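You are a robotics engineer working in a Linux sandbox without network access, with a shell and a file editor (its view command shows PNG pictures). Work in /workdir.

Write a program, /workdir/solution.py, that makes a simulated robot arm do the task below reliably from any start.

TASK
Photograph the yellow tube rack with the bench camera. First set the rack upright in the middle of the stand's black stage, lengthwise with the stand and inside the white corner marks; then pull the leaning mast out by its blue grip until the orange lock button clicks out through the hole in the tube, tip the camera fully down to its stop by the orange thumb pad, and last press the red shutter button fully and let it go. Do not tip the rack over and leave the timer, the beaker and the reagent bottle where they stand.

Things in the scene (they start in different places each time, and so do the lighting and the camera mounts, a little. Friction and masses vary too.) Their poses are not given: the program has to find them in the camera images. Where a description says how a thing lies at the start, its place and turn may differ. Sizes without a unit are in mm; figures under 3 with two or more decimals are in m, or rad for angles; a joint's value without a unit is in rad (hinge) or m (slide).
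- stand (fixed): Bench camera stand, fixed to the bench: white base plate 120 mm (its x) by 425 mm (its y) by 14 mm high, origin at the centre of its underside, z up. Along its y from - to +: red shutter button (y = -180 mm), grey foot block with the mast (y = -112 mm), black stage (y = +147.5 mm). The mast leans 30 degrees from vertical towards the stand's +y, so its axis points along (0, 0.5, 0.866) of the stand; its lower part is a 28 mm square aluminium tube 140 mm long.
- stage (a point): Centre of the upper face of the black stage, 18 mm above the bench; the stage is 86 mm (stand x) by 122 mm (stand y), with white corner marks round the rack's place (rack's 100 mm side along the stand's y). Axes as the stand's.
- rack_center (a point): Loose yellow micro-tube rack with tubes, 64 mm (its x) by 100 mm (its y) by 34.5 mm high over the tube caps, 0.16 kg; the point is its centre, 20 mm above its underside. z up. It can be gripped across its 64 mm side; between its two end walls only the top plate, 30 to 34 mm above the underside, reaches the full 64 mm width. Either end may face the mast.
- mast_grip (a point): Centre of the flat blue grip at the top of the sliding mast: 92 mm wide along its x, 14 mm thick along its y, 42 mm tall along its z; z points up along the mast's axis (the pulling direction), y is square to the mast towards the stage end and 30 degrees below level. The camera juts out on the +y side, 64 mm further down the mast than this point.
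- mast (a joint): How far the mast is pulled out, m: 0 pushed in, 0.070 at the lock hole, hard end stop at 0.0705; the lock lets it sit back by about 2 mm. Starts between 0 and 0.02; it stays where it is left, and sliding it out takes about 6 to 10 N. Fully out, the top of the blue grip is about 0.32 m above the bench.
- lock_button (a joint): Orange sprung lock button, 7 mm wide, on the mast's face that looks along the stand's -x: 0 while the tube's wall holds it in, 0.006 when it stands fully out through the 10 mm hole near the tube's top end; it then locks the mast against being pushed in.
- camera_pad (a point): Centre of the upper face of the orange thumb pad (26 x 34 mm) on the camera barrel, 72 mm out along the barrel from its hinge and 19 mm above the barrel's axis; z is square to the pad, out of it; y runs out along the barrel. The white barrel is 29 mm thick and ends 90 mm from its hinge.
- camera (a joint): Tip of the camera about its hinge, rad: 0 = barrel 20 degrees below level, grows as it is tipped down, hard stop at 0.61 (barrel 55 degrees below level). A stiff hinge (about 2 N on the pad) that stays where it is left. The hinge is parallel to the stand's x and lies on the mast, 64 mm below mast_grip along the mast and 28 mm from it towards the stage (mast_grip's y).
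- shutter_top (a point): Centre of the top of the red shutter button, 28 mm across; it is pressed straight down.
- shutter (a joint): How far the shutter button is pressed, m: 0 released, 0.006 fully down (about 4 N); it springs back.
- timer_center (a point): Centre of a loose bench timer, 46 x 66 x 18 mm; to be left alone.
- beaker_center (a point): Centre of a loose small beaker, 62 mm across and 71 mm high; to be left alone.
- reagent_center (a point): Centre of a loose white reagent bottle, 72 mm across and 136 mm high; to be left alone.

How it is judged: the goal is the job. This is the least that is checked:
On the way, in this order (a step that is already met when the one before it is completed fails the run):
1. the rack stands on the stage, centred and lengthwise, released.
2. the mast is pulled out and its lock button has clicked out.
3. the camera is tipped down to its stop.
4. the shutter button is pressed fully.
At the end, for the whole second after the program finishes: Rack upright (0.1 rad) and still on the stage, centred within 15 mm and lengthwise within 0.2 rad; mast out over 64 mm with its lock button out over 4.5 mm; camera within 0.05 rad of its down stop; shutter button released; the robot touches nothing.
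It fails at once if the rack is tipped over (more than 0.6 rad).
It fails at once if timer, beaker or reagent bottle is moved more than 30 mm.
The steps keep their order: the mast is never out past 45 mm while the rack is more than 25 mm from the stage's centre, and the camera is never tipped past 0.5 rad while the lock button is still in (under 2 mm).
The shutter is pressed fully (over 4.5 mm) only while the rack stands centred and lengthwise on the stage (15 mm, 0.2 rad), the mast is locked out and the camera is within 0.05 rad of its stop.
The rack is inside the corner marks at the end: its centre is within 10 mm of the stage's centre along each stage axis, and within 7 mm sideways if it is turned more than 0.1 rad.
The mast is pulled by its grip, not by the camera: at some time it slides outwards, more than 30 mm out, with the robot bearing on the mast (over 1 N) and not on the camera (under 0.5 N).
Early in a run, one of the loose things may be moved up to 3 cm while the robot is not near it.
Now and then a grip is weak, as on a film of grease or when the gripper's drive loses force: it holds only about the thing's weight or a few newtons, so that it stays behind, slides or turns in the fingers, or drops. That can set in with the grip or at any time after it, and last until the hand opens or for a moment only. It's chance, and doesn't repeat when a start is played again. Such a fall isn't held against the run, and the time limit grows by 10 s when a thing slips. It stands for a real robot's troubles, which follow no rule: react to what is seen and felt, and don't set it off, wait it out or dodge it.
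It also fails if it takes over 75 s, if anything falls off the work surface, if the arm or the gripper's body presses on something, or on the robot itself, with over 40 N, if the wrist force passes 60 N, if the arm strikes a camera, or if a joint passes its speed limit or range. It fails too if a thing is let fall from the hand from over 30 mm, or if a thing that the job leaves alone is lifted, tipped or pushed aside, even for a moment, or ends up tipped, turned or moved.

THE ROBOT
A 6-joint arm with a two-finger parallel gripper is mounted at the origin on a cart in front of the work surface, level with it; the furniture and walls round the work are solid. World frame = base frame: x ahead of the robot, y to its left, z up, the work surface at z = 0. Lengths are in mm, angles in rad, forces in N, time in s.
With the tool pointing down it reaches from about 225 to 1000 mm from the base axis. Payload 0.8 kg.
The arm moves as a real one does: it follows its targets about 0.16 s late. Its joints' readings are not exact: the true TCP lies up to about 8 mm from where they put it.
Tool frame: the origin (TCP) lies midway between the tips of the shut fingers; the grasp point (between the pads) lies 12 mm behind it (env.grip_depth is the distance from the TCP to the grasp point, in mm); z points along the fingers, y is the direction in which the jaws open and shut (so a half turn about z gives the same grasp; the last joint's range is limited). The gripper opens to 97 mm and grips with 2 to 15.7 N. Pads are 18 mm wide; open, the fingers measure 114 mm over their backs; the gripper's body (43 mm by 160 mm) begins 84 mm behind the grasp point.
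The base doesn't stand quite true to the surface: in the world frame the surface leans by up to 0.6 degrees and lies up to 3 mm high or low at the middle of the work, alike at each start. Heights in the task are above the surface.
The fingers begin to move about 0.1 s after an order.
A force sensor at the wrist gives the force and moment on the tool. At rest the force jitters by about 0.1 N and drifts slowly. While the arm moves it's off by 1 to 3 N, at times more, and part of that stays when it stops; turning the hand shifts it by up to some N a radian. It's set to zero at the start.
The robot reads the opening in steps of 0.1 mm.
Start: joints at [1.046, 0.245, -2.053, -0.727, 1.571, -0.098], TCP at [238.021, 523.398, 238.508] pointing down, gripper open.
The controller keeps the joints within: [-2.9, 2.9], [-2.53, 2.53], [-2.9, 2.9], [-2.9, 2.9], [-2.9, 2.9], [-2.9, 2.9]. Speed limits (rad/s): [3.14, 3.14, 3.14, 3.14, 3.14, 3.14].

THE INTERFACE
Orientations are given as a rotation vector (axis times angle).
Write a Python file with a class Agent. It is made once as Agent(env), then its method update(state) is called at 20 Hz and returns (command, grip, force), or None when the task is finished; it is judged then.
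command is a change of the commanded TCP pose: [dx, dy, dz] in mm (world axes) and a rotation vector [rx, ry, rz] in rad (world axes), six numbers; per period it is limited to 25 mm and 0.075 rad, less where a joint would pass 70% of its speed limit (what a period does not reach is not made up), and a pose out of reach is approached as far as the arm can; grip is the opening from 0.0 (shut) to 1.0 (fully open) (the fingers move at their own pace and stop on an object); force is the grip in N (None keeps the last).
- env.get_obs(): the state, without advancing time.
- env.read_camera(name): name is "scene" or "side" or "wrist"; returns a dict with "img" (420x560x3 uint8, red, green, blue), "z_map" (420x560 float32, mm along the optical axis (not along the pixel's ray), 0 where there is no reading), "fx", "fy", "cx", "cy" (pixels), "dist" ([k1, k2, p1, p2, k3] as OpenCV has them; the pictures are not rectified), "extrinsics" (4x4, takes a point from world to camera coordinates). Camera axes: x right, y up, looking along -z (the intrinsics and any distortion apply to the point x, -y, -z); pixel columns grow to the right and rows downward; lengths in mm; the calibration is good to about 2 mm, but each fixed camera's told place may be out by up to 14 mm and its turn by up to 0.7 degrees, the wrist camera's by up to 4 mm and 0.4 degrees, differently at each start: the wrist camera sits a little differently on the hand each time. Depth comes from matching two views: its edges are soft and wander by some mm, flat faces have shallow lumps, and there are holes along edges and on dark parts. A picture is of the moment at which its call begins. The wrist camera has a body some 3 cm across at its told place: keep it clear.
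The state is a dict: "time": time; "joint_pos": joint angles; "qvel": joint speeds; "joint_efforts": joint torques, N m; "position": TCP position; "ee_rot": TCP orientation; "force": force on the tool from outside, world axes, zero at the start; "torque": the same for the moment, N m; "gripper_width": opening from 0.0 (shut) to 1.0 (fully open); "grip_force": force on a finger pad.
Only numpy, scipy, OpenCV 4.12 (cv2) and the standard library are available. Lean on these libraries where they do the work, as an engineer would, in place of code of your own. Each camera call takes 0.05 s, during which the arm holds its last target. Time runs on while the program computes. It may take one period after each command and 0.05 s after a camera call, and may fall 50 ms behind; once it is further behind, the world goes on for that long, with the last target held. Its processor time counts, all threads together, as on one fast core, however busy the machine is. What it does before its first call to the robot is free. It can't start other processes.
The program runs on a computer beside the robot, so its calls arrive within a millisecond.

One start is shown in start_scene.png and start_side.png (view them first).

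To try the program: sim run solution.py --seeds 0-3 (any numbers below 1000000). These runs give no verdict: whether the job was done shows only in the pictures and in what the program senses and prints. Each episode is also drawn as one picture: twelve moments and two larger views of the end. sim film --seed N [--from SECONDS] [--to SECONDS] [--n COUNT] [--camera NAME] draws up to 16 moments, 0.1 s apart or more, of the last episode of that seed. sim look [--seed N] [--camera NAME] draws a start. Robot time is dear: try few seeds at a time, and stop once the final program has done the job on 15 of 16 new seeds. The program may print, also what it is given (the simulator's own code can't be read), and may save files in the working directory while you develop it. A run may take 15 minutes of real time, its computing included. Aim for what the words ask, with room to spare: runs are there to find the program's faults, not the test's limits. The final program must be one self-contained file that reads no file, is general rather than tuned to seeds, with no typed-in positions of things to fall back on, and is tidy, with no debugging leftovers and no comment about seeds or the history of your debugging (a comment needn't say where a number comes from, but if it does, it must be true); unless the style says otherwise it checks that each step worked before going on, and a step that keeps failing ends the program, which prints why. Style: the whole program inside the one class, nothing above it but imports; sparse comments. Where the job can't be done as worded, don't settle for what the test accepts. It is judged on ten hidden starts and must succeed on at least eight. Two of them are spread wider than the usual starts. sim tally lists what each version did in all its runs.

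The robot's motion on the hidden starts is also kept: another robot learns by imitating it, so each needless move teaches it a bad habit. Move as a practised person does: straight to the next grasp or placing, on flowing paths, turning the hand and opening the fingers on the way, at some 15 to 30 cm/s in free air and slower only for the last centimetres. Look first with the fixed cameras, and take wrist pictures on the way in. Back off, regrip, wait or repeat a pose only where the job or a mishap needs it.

View /workdir/start_scene.png

View /workdir/start_side.png

```bash
cd /workdir; ls -la; sim --help; sim run --help; sim film --help; sim look --help; nproc; python3 -c "import sys,scipy,numpy;print(sys.version,scipy.__version__,numpy.__version__)"; python3 -c "import matplotlib"
```

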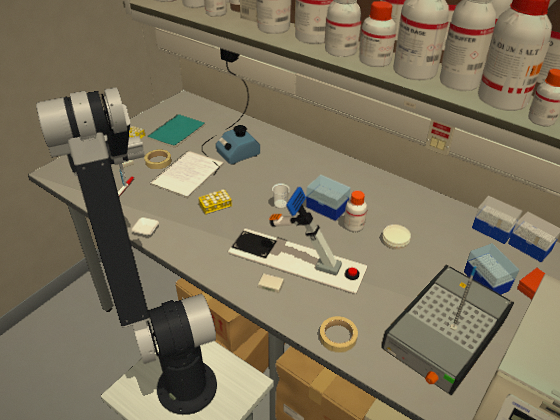

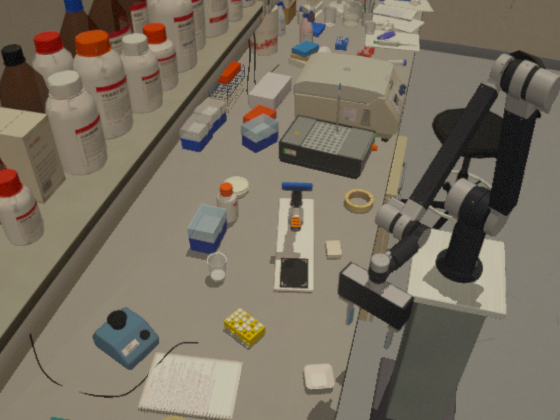

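```text
total 724
drwxr-xr-x  3 agent agent   4096 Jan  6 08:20 .
drwxr-xr-x 23 root  root    4096 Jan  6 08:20 ..
drwxr-xr-x  2 agent agent   4096 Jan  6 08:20 pics
-rw-r--r--  1 agent agent 375025 Jan  1  1970 start_scene.png
-rw-r--r--  1 agent agent 350780 Jan  1  1970 start_side.png
usage: sim [-h] {run,look,film,tally} ...

positional arguments:
  {run,look,film,tally}

options:
  -h, --help            show this help message and exit
usage: sim run [-h] [--seeds SEEDS] [--film] program

positional arguments:
  program

options:
  -h, --help     show this help message and exit
  --seeds SEEDS
  --film
usage: sim film [-h] [--seed SEED] [--from START] [--to STOP] [--n N]
                [--camera CAMERA]

options:
  -h, --help       show this help message and exit
  --seed SEED
  --from START
  --to STOP
  --n N
  --camera CAMERA
usage: sim look [-h] [--seed SEED] [--camera CAMERA]

options:
  -h, --help       show this help message and exit
  --seed SEED
  --camera CAMERA
4
3.13.15 (main, Aug  5 2026, 12:25:43) [GCC 15.3.0] 1.16.1 2.3.5
Traceback (most recent call last):
  File "<string>", line 1, in <module>
    import matplotlib
ModuleNotFoundError: No module named 'matplotlib'
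```

```bash
cd /workdir; mkdir -p data; cat > cap.py <<'E'
import numpy as np, pickle, os, time
class Agent:
    def __init__(s, env):
        s.env=env
        print([a for a in dir(env) if not a.startswith('_')], env.grip_depth)
    def update(s, st):
        d={n:s.env.read_camera(n) for n in ('scene','side','wrist')}
        d['st']=st
        n=len(os.listdir('/workdir/data'))
        pickle.dump(d,open('/workdir/data/start_%d_%d.pkl'%(n,os.getpid()),'wb'))
        print(n, st)
        if n==0:
          for k in ('scene','side','wrist'):
            print(k,{a:b for a,b in d[k].items() if a not in('img','z_map')})
        return None
E
time sim run cap.py --seeds 0; ls data pics; sim tally
```

```text
seed 0: ran (1.45 s)
  peaks (forces smoothed over 0.04 s; joint_speed as a share of its limit): {'wrist_N': 0.01, 'joint_speed': 0.0}
  printed:
    ['MotionError', 'get_obs', 'grip_depth', 'read_camera'] 11.5
    0 {'time': 0.0, 'joint_pos': array([ 1.0455981 ,  0.24580104, -2.0532113 , -0.72615579,  1.57080106,
           -0.09840713]), 'qvel': array([ 2.77690724e-04, -2.07441804e-04, -5.12501738e-04,  1.97681537e-04,
           -5.94249386e-04, -6.72940393e-05]), 'joint_efforts': array([-1.10035683e-02, -1.38126094e+01,  7.87939901e+00, -1.48763708e+00,
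           -1.30196142e-03,  1.68163232e-03]), 'position': array([237.76883018, 522.96076833, 237.73292074]), 'ee_rot': array([ 2.64072194,  1.70009034, -0.00288252]), 'force': array([0., 0., 0.]), 'torque': array([-5.16562912e-05, -7.26820520e-04,  4.39661291e-04]), 'grip_force': 0.0, 'gripper_width': 1.0004142502071252}
    scene {'fx': 520.064095074729, 'fy': 520.064095074729, 'cx': 285.7831031147046, 'cy': 210.1570173924597, 'dist': array([-0.09422165,  0.        ,  0.        ,  0.        ,  0.        ]), 'extrinsics': array([[ 5.78321448e-01, -8.15030009e-01, -3.56424774e-02,
            -2.31526338e+02],
           [ 5.44318955e-01,  3.52952555e-01,  7.61013383e-01,
            -4.50250414e+02],
           [-6.07668641e-01, -4.59511238e-01,  6.47756316e-01,
            -1.31045029e+03],
           [ 0.00000000e+00,  0.00000000e+00,  0.00000000e+00,
             1.00000000e+00]])}
    side {'fx': 569.2940902898554, 'fy': 569.2940902898554, 'cx': 284.1053603055976, 'cy': 218.4348905224461, 'dist': array([-0.12742174,  0.        ,  0.        ,  0.        ,  0.        ]), 'extrinsics': array([[-9.70488447e-01, -2.41037928e-01, -7.27267713e-03,
             5.55123924e+02],
           [ 1.55281102e-01, -6.47711997e-01,  7.45893390e-01,
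            -1.30271010e+02],
           [-1.84499197e-01,  7.22751608e-01,  6.66025645e-01,
            -1.78275239e+03],
           [ 0.00000000e+00,  0.00000000e+00,  0.00000000e+00,
             1.00000000e+00]])}
    wrist {'fx': 363.3835509241907, 'fy': 363.3835509241907, 'cx': 282.80881076821134, 'cy': 214.73598765940582, 'dist': array([-0.00867561,  0.        ,  0.        ,  0.        ,  0.        ]), 'extrinsics': array([[ 9.10362708e-01, -4.13808421e-01, -1.52637344e-03,
            -1.05948363e+01],
           [ 3.99368800e-01,  8.79550125e-01, -2.58642879e-01,
            -5.21350948e+02],
           [ 1.08371123e-01,  2.34849246e-01,  9.65971807e-01,
            -5.43334820e+02],
           [ 0.00000000e+00,  0.00000000e+00,  0.00000000e+00,
             1.00000000e+00]])}
1 run
data:
start_0_869.pkl

pics:
version 1, cap.py: 1 runs, on seeds 0; peak wrist force 0 N, highest fall 0 mm, largest shift of a thing to be left alone 0 mm
The program as it stands hasn't run.

real	0m5.725s
user	0m0.033s
sys	0m0.000s
```

```bash
cd /workdir; sed -i "s/print(n, st)/print(n)/; s/print(\[a.*/pass/" cap.py; sim run cap.py --seeds 1-11 | grep -v peaks; ls -lt data pics; cat > mont.py <<'E'
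import pickle,glob,cv2,numpy as np
fs=sorted(glob.glob('data/start_*'),key=lambda f:int(f.split('_')[1]))
D=[pickle.load(open(f,'rb')) for f in fs]
for cam in ('scene','side','wrist'):
    ims=[d[cam]['img'][:,:,::-1] for d in D]
    cv2.imwrite(f'm_{cam}.png',np.vstack([np.hstack(ims[i:i+3]) for i in range(0,12,3)]))
E
python3 mont.py
```

```text
seed 1: ran (1.45 s)
  printed:
    2
seed 2: ran (1.45 s)
  printed:
    3
seed 3: ran (1.45 s)
  printed:
    1
seed 4: ran (1.45 s)
  printed:
    4
seed 5: ran (1.45 s)
  printed:
    5
seed 6: ran (1.45 s)
  printed:
    6
seed 7: ran (1.45 s)
  printed:
    7
seed 8: ran (1.45 s)
  printed:
    8
seed 9: ran (1.45 s)
  printed:
    11
seed 10: ran (1.45 s)
  printed:
    9
seed 11: ran (1.45 s)
  printed:
    10
11 run
data:
total 57936
-rw-r--r-- 1 agent agent 4941187 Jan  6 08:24 start_11_969.pkl
-rw-r--r-- 1 agent agent 4941187 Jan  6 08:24 start_10_975.pkl
-rw-r--r-- 1 agent agent 4941187 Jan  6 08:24 start_9_972.pkl
-rw-r--r-- 1 agent agent 4941187 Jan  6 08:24 start_8_946.pkl
-rw-r--r-- 1 agent agent 4941187 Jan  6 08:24 start_7_942.pkl
-rw-r--r-- 1 agent agent 4941187 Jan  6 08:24 start_6_940.pkl
-rw-r--r-- 1 agent agent 4941187 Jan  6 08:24 start_5_937.pkl
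-rw-r--r-- 1 agent agent 4941187 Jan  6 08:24 start_4_908.pkl
-rw-r--r-- 1 agent agent 4941187 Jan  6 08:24 start_3_911.pkl
-rw-r--r-- 1 agent agent 4941187 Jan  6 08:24 start_2_904.pkl
-rw-r--r-- 1 agent agent 4941187 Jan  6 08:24 start_1_905.pkl
-rw-r--r-- 1 agent agent 4941187 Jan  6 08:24 start_0_869.pkl

pics:
total 0
```

View /workdir/m_scene.png

View /workdir/m_side.png

View /workdir/m_wrist.png

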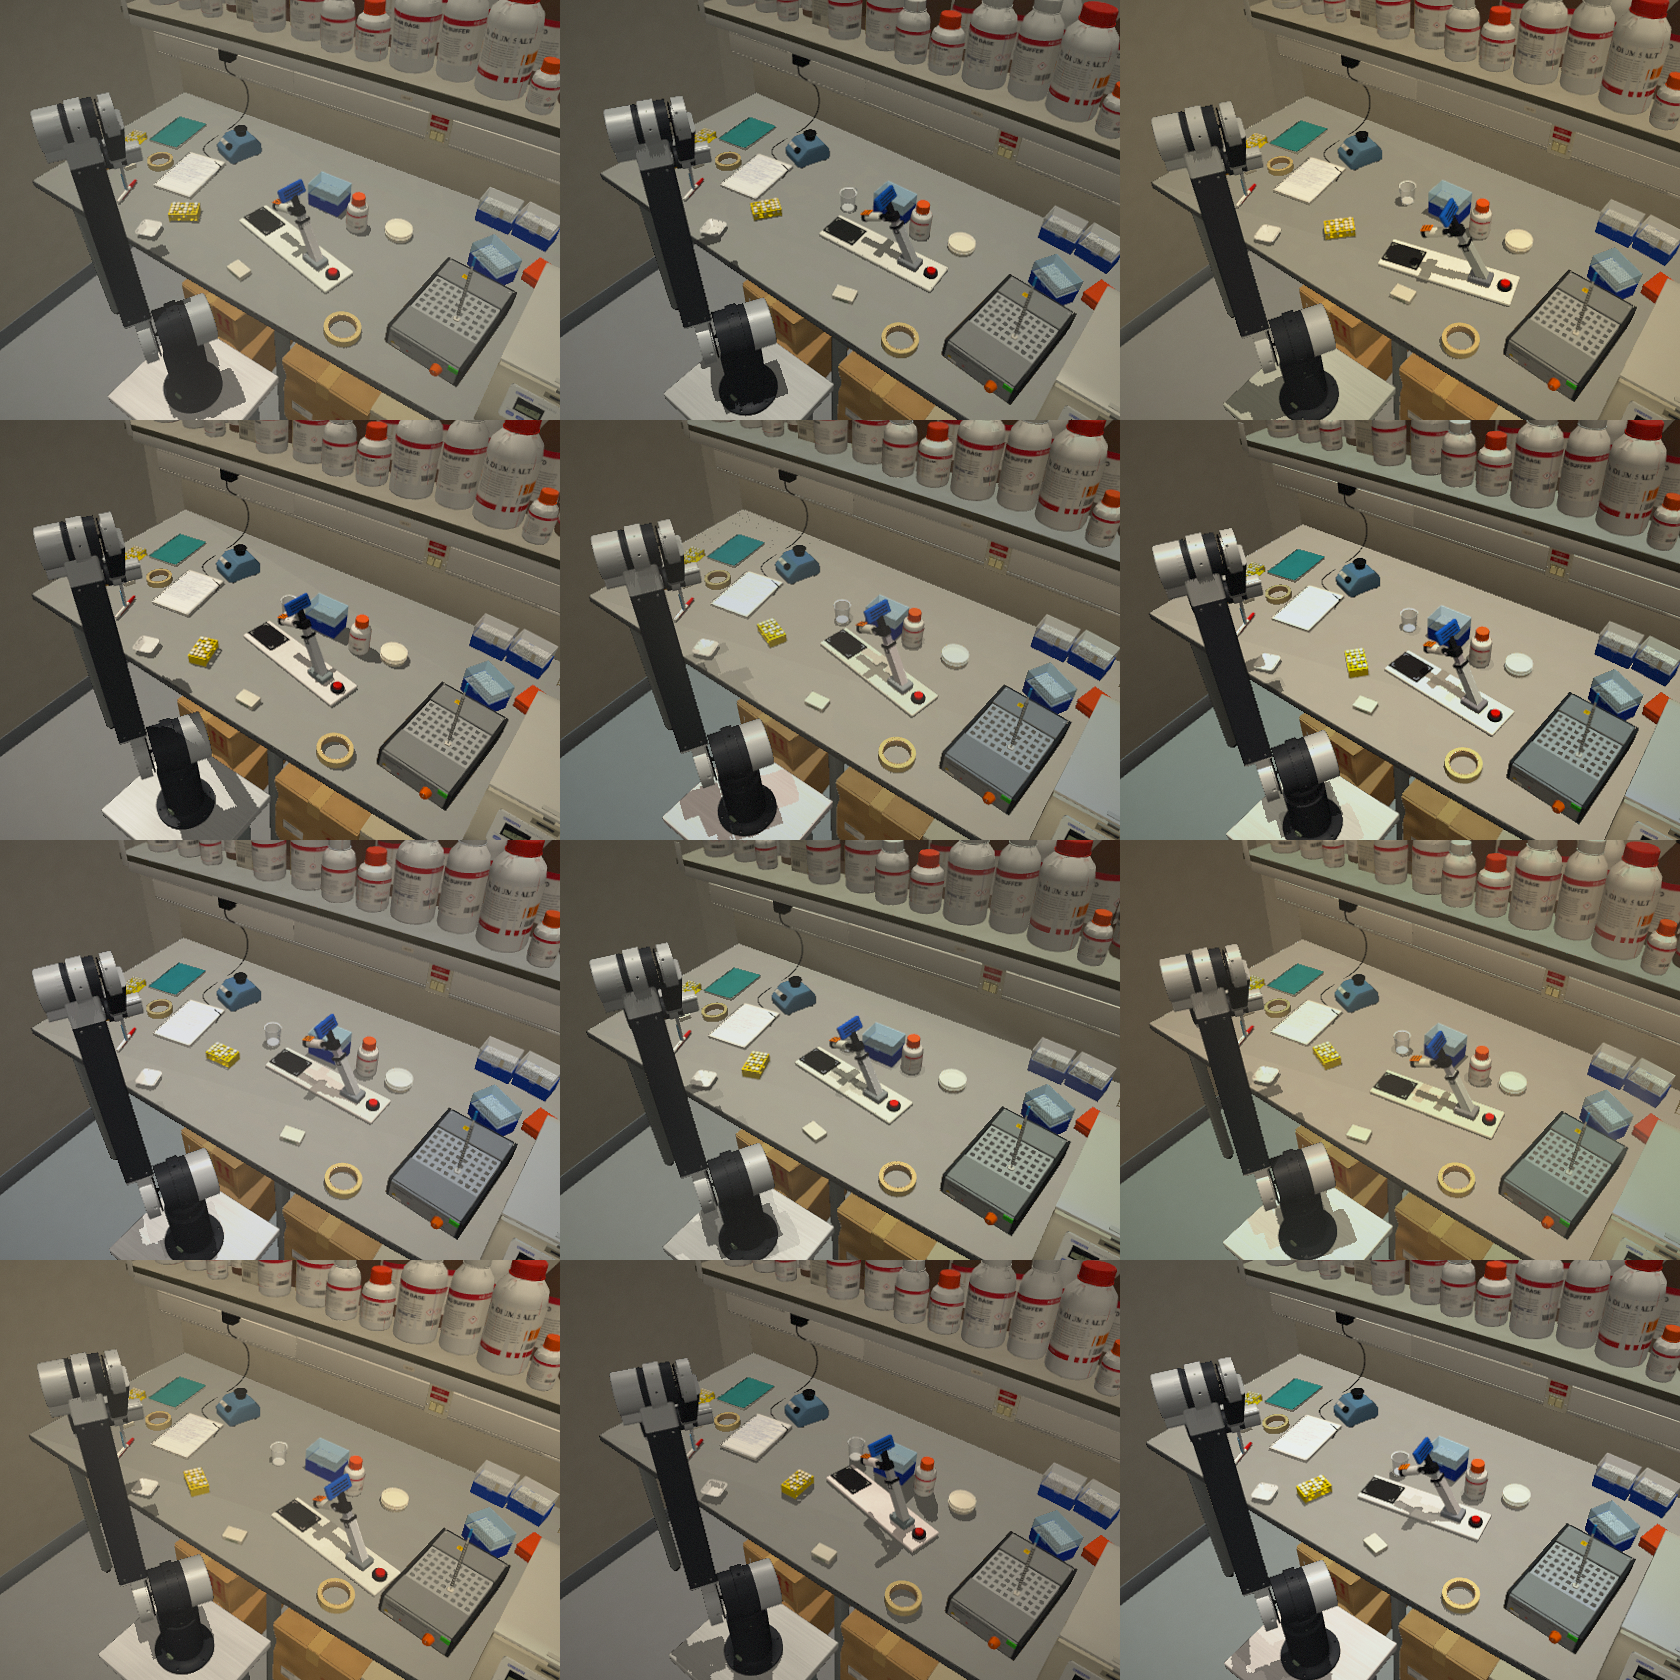

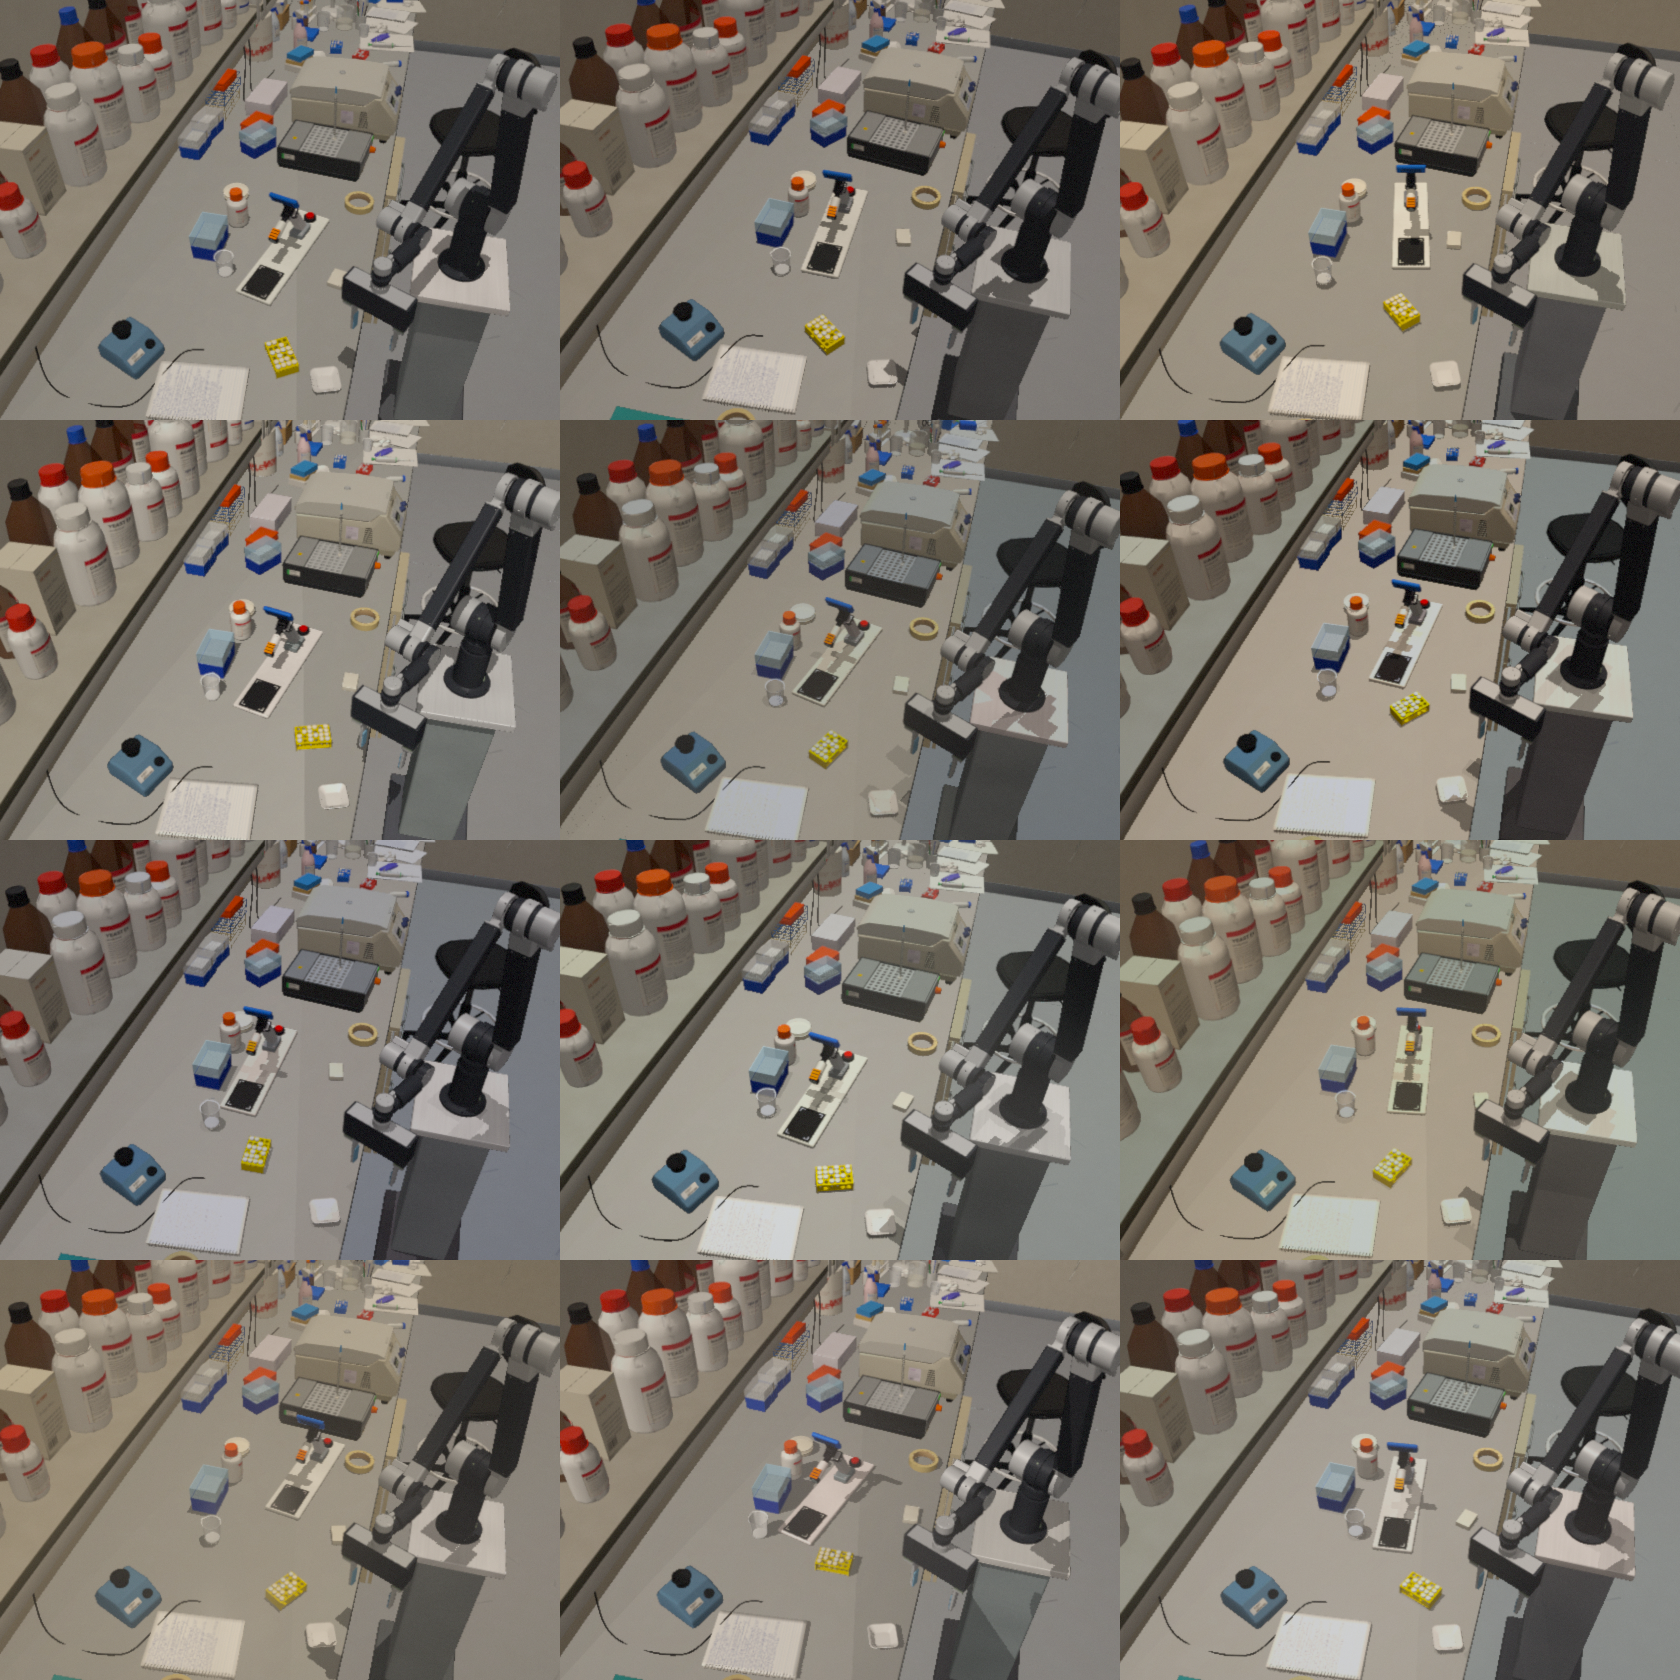

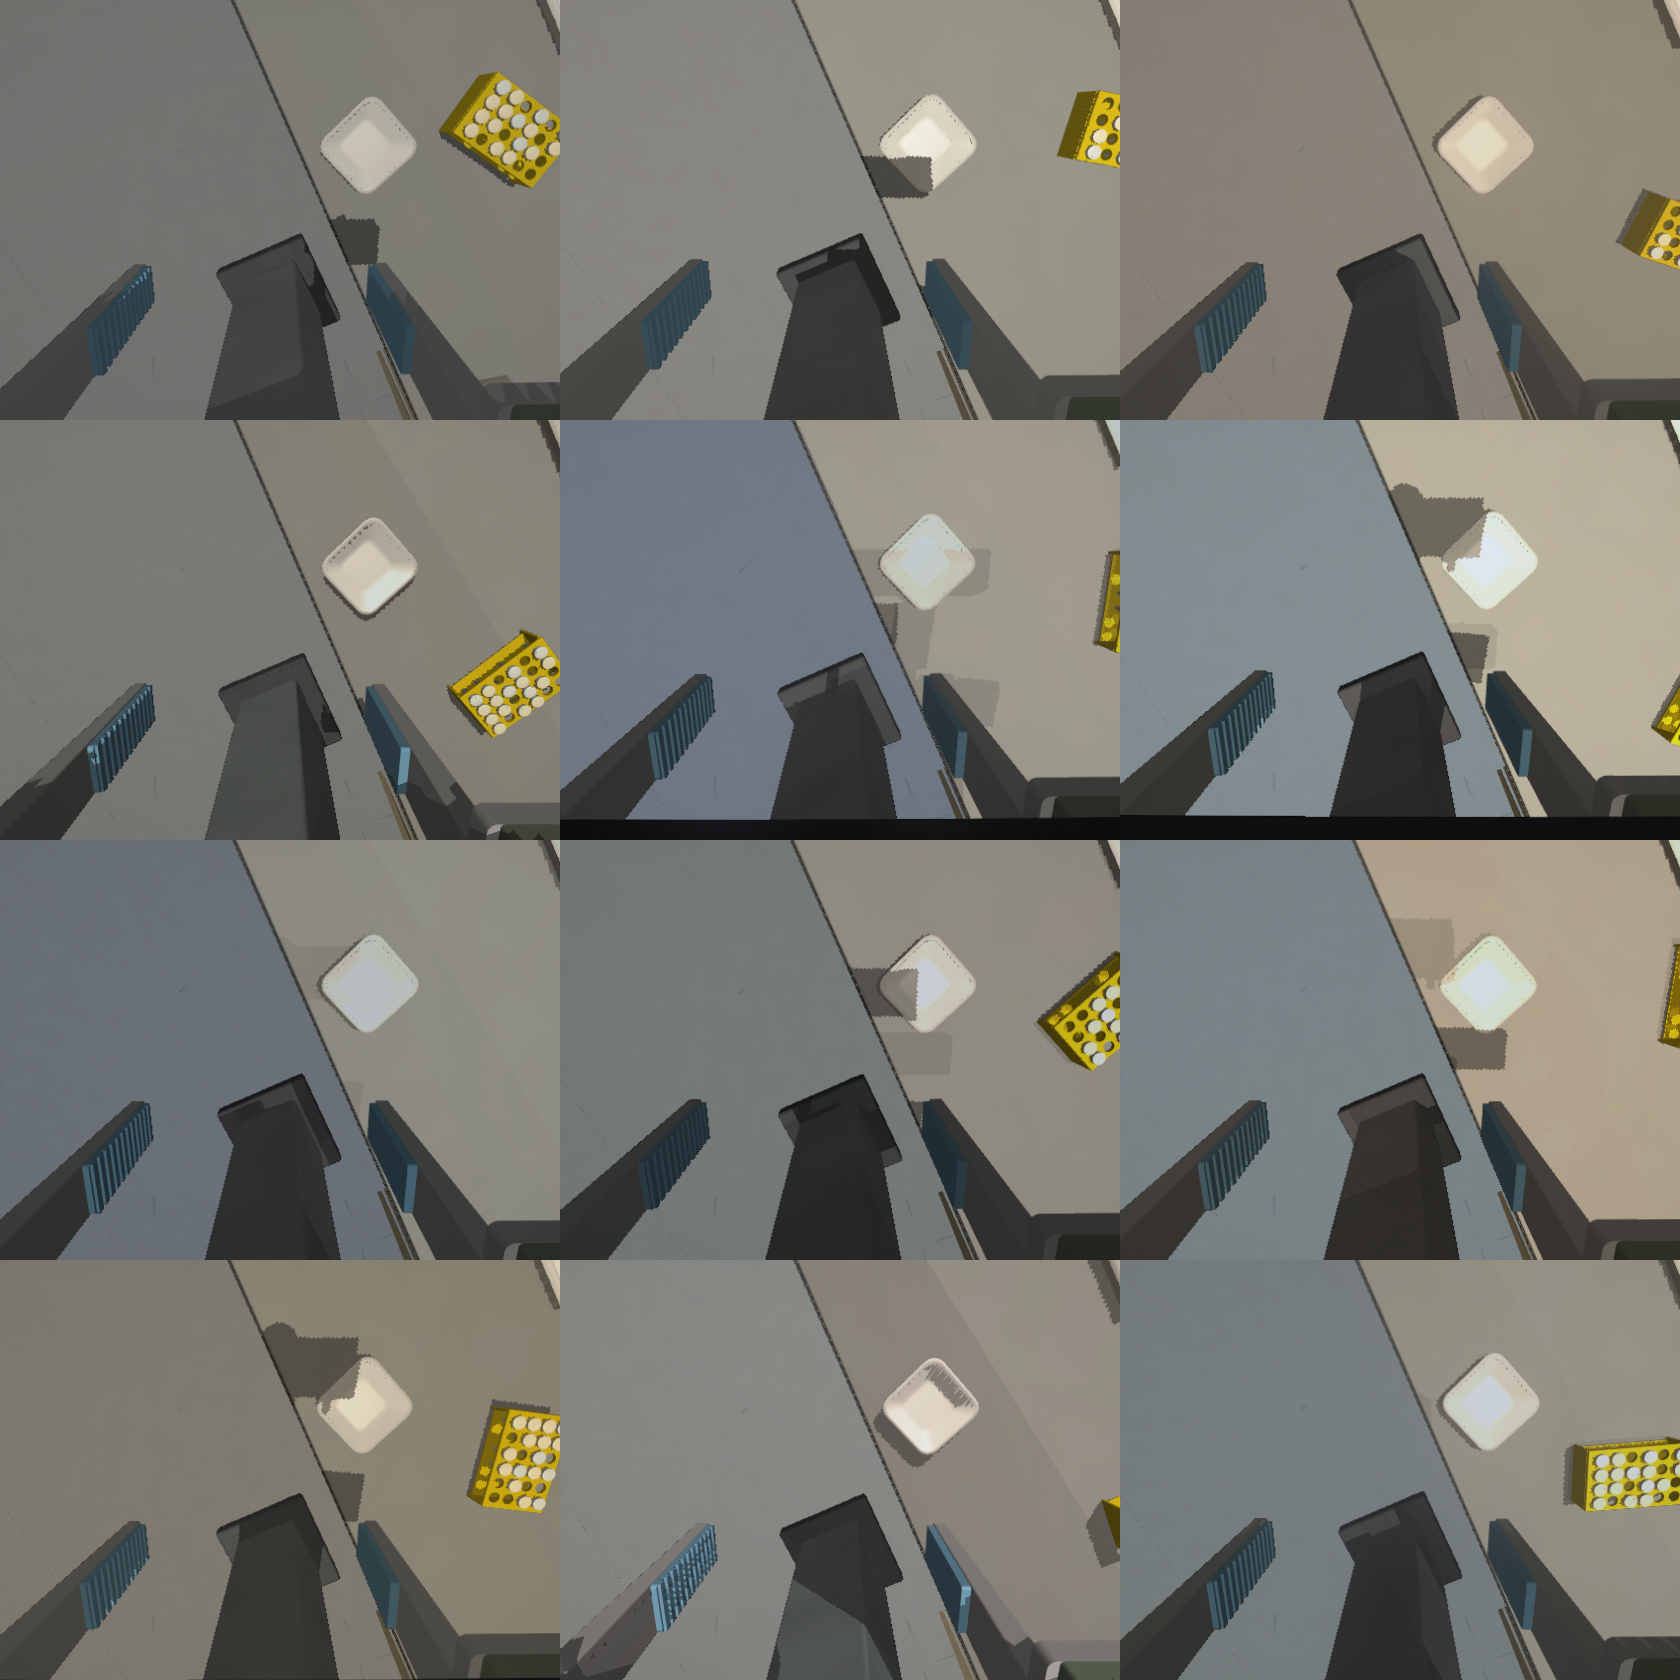

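```bash
cd /workdir; cat > u.py <<'E'
import pickle,glob,cv2,numpy as np
from scipy.spatial.transform import Rotation as Rot
np.set_printoptions(precision=2,suppress=True,linewidth=160)
def starts():
    fs=sorted(glob.glob('data/start_*'),key=lambda f:int(f.split('_')[1]))
    return [pickle.load(open(f,'rb')) for f in fs]
def cloud(c):
    K=np.array([[c['fx'],0,c['cx']],[0,c['fy'],c['cy']],[0,0,1]])
    u,v=np.meshgrid(np.arange(560.),np.arange(420.))
    n=cv2.undistortPoints(np.stack([u,v],-1).reshape(-1,1,2),K,c['dist']).reshape(420,560,2)
    z=c['z_map']
    P=np.stack([n[...,0]*z,-n[...,1]*z,-z],-1)
    T=np.linalg.inv(c['extrinsics'])
    return P@T[:3,:3].T+T[:3,3], z>0
def top(c,x0=200,x1=900,y0=-400,y1=700,s=1):
    P,ok=cloud(c); p=P[ok]; col=c['img'][ok][:,::-1]
    m=(p[:,2]<350)&(p[:,2]>-30); p=p[m];col=col[m]
    o=np.argsort(p[:,2]);p=p[o];col=col[o]
    H,W=int((x1-x0)*s),int((y1-y0)*s)
    im=np.zeros((H,W,3),np.uint8);h=im.copy()
    hc=cv2.applyColorMap(np.clip((p[:,2]+15)*4,0,255).astype(np.uint8)[:,None],cv2.COLORMAP_JET)[:,0]
    r=((x1-p[:,0])*s).astype(int);cc=((y1-p[:,1])*s).astype(int)
    k=(r>=0)&(r<H-3)&(cc>=0)&(cc<W-3)
    for a in range(3):
      for b in range(3):
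        im[r[k]+a,cc[k]+b]=col[k];h[r[k]+a,cc[k]+b]=hc[k]
    return im,h
E
cat > t1.py <<'E'
from u import *
D=starts();d=D[0]
cv2.imwrite('t.png',np.vstack([np.hstack(top(d[c],s=.9)) for c in('scene','side')]))
for d in D:
    st=d['st'];T=np.eye(4);T[:3,:3]=Rot.from_rotvec(st['ee_rot']).as_matrix();T[:3,3]=st['position']
    C=np.linalg.inv(T)@np.linalg.inv(d['wrist']['extrinsics'])
    print(C[:3].ravel(),d['wrist']['fx'],d['wrist']['cx'],d['wrist']['cy'])
    print(np.linalg.inv(d['scene']['extrinsics'])[:3,3],np.linalg.inv(d['side']['extrinsics'])[:3,3])
d=D[0]
z=d['wrist']['z_map']
cv2.imwrite('t2.png',np.hstack([cv2.resize(d['scene']['img'][150:310,150:390,::-1],None,fx=4,fy=4,interpolation=cv2.INTER_CUBIC),cv2.resize(cv2.applyColorMap(np.clip(z/2.5,0,255).astype(np.uint8),cv2.COLORMAP_JET),(853,640))]))
E
python3 t1.py
```

View /workdir/t.png

View /workdir/t2.png

```text
[   0.      0.97    0.26   69.35    1.     -0.      0.     11.1     0.      0.26   -0.97 -152.4 ] 363.3835509241907 282.80881076821134 214.73598765940582
[-417.34 -631.95 1183.25] [ 230.05 1337.91 1288.56]
[   0.      0.97    0.26   69.36    1.     -0.      0.     11.1     0.      0.26   -0.97 -152.4 ] 363.3835509241907 282.80881076821134 214.73598765940582
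[-412.42 -612.35 1188.85] [ 229.48 1342.97 1307.35]
[   0.      0.97    0.26   69.36    1.     -0.      0.     11.1     0.      0.26   -0.97 -152.4 ] 363.3835509241907 282.80881076821134 214.73598765940582
[-397.71 -611.2  1178.37] [ 247.85 1341.96 1312.76]
[   0.      0.97    0.26   69.35    1.     -0.      0.     11.1     0.      0.26   -0.97 -152.41] 363.3835509241907 282.80881076821134 214.73598765940582
[-424.57 -625.81 1183.93] [ 255.14 1341.85 1309.26]
[   0.      0.97    0.26   69.36    1.     -0.      0.     11.1     0.      0.26   -0.97 -152.4 ] 363.3835509241907 282.80881076821134 214.73598765940582
[-406.8  -604.05 1207.21] [ 236.49 1340.47 1313.53]
[   0.      0.97    0.26   69.35    1.     -0.      0.     11.1     0.      0.26   -0.97 -152.4 ] 363.3835509241907 282.80881076821134 214.73598765940582
[-406.62 -599.22 1181.35] [ 254.41 1331.03 1303.03]
[   0.      0.97    0.26   69.36    1.     -0.      0.     11.1     0.      0.26   -0.97 -152.4 ] 363.3835509241907 282.80881076821134 214.73598765940582
[-397.75 -597.46 1207.64] [ 229.6  1340.21 1319.1 ]
[   0.      0.97    0.26   69.36    1.     -0.      0.     11.1     0.      0.26   -0.97 -152.41] 363.3835509241907 282.80881076821134 214.73598765940582
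[-433.41 -618.64 1175.22] [ 229.9  1323.36 1287.63]
[   0.      0.97    0.26   69.36    1.     -0.      0.     11.1     0.      0.26   -0.97 -152.41] 363.3835509241907 282.80881076821134 214.73598765940582
[-427.62 -607.78 1198.16] [ 256.32 1341.48 1311.2 ]
[   0.      0.97    0.26   69.35    1.     -0.      0.     11.1     0.      0.26   -0.97 -152.41] 363.3835509241907 282.80881076821134 214.73598765940582
[-430.61 -603.53 1180.12] [ 244.01 1365.03 1293.86]
[   0.      0.97    0.26   69.36    1.     -0.      0.     11.1     0.      0.26   -0.97 -152.41] 363.3835509241907 282.80881076821134 214.73598765940582
[-431.51 -606.14 1198.19] [ 238.15 1334.39 1302.31]
[   0.      0.97    0.26   69.35    1.     -0.      0.     11.1     0.      0.26   -0.97 -152.4 ] 363.3835509241907 282.80881076821134 214.73598765940582
[-425.7  -595.41 1180.2 ] [ 247.34 1320.73 1292.75]
```

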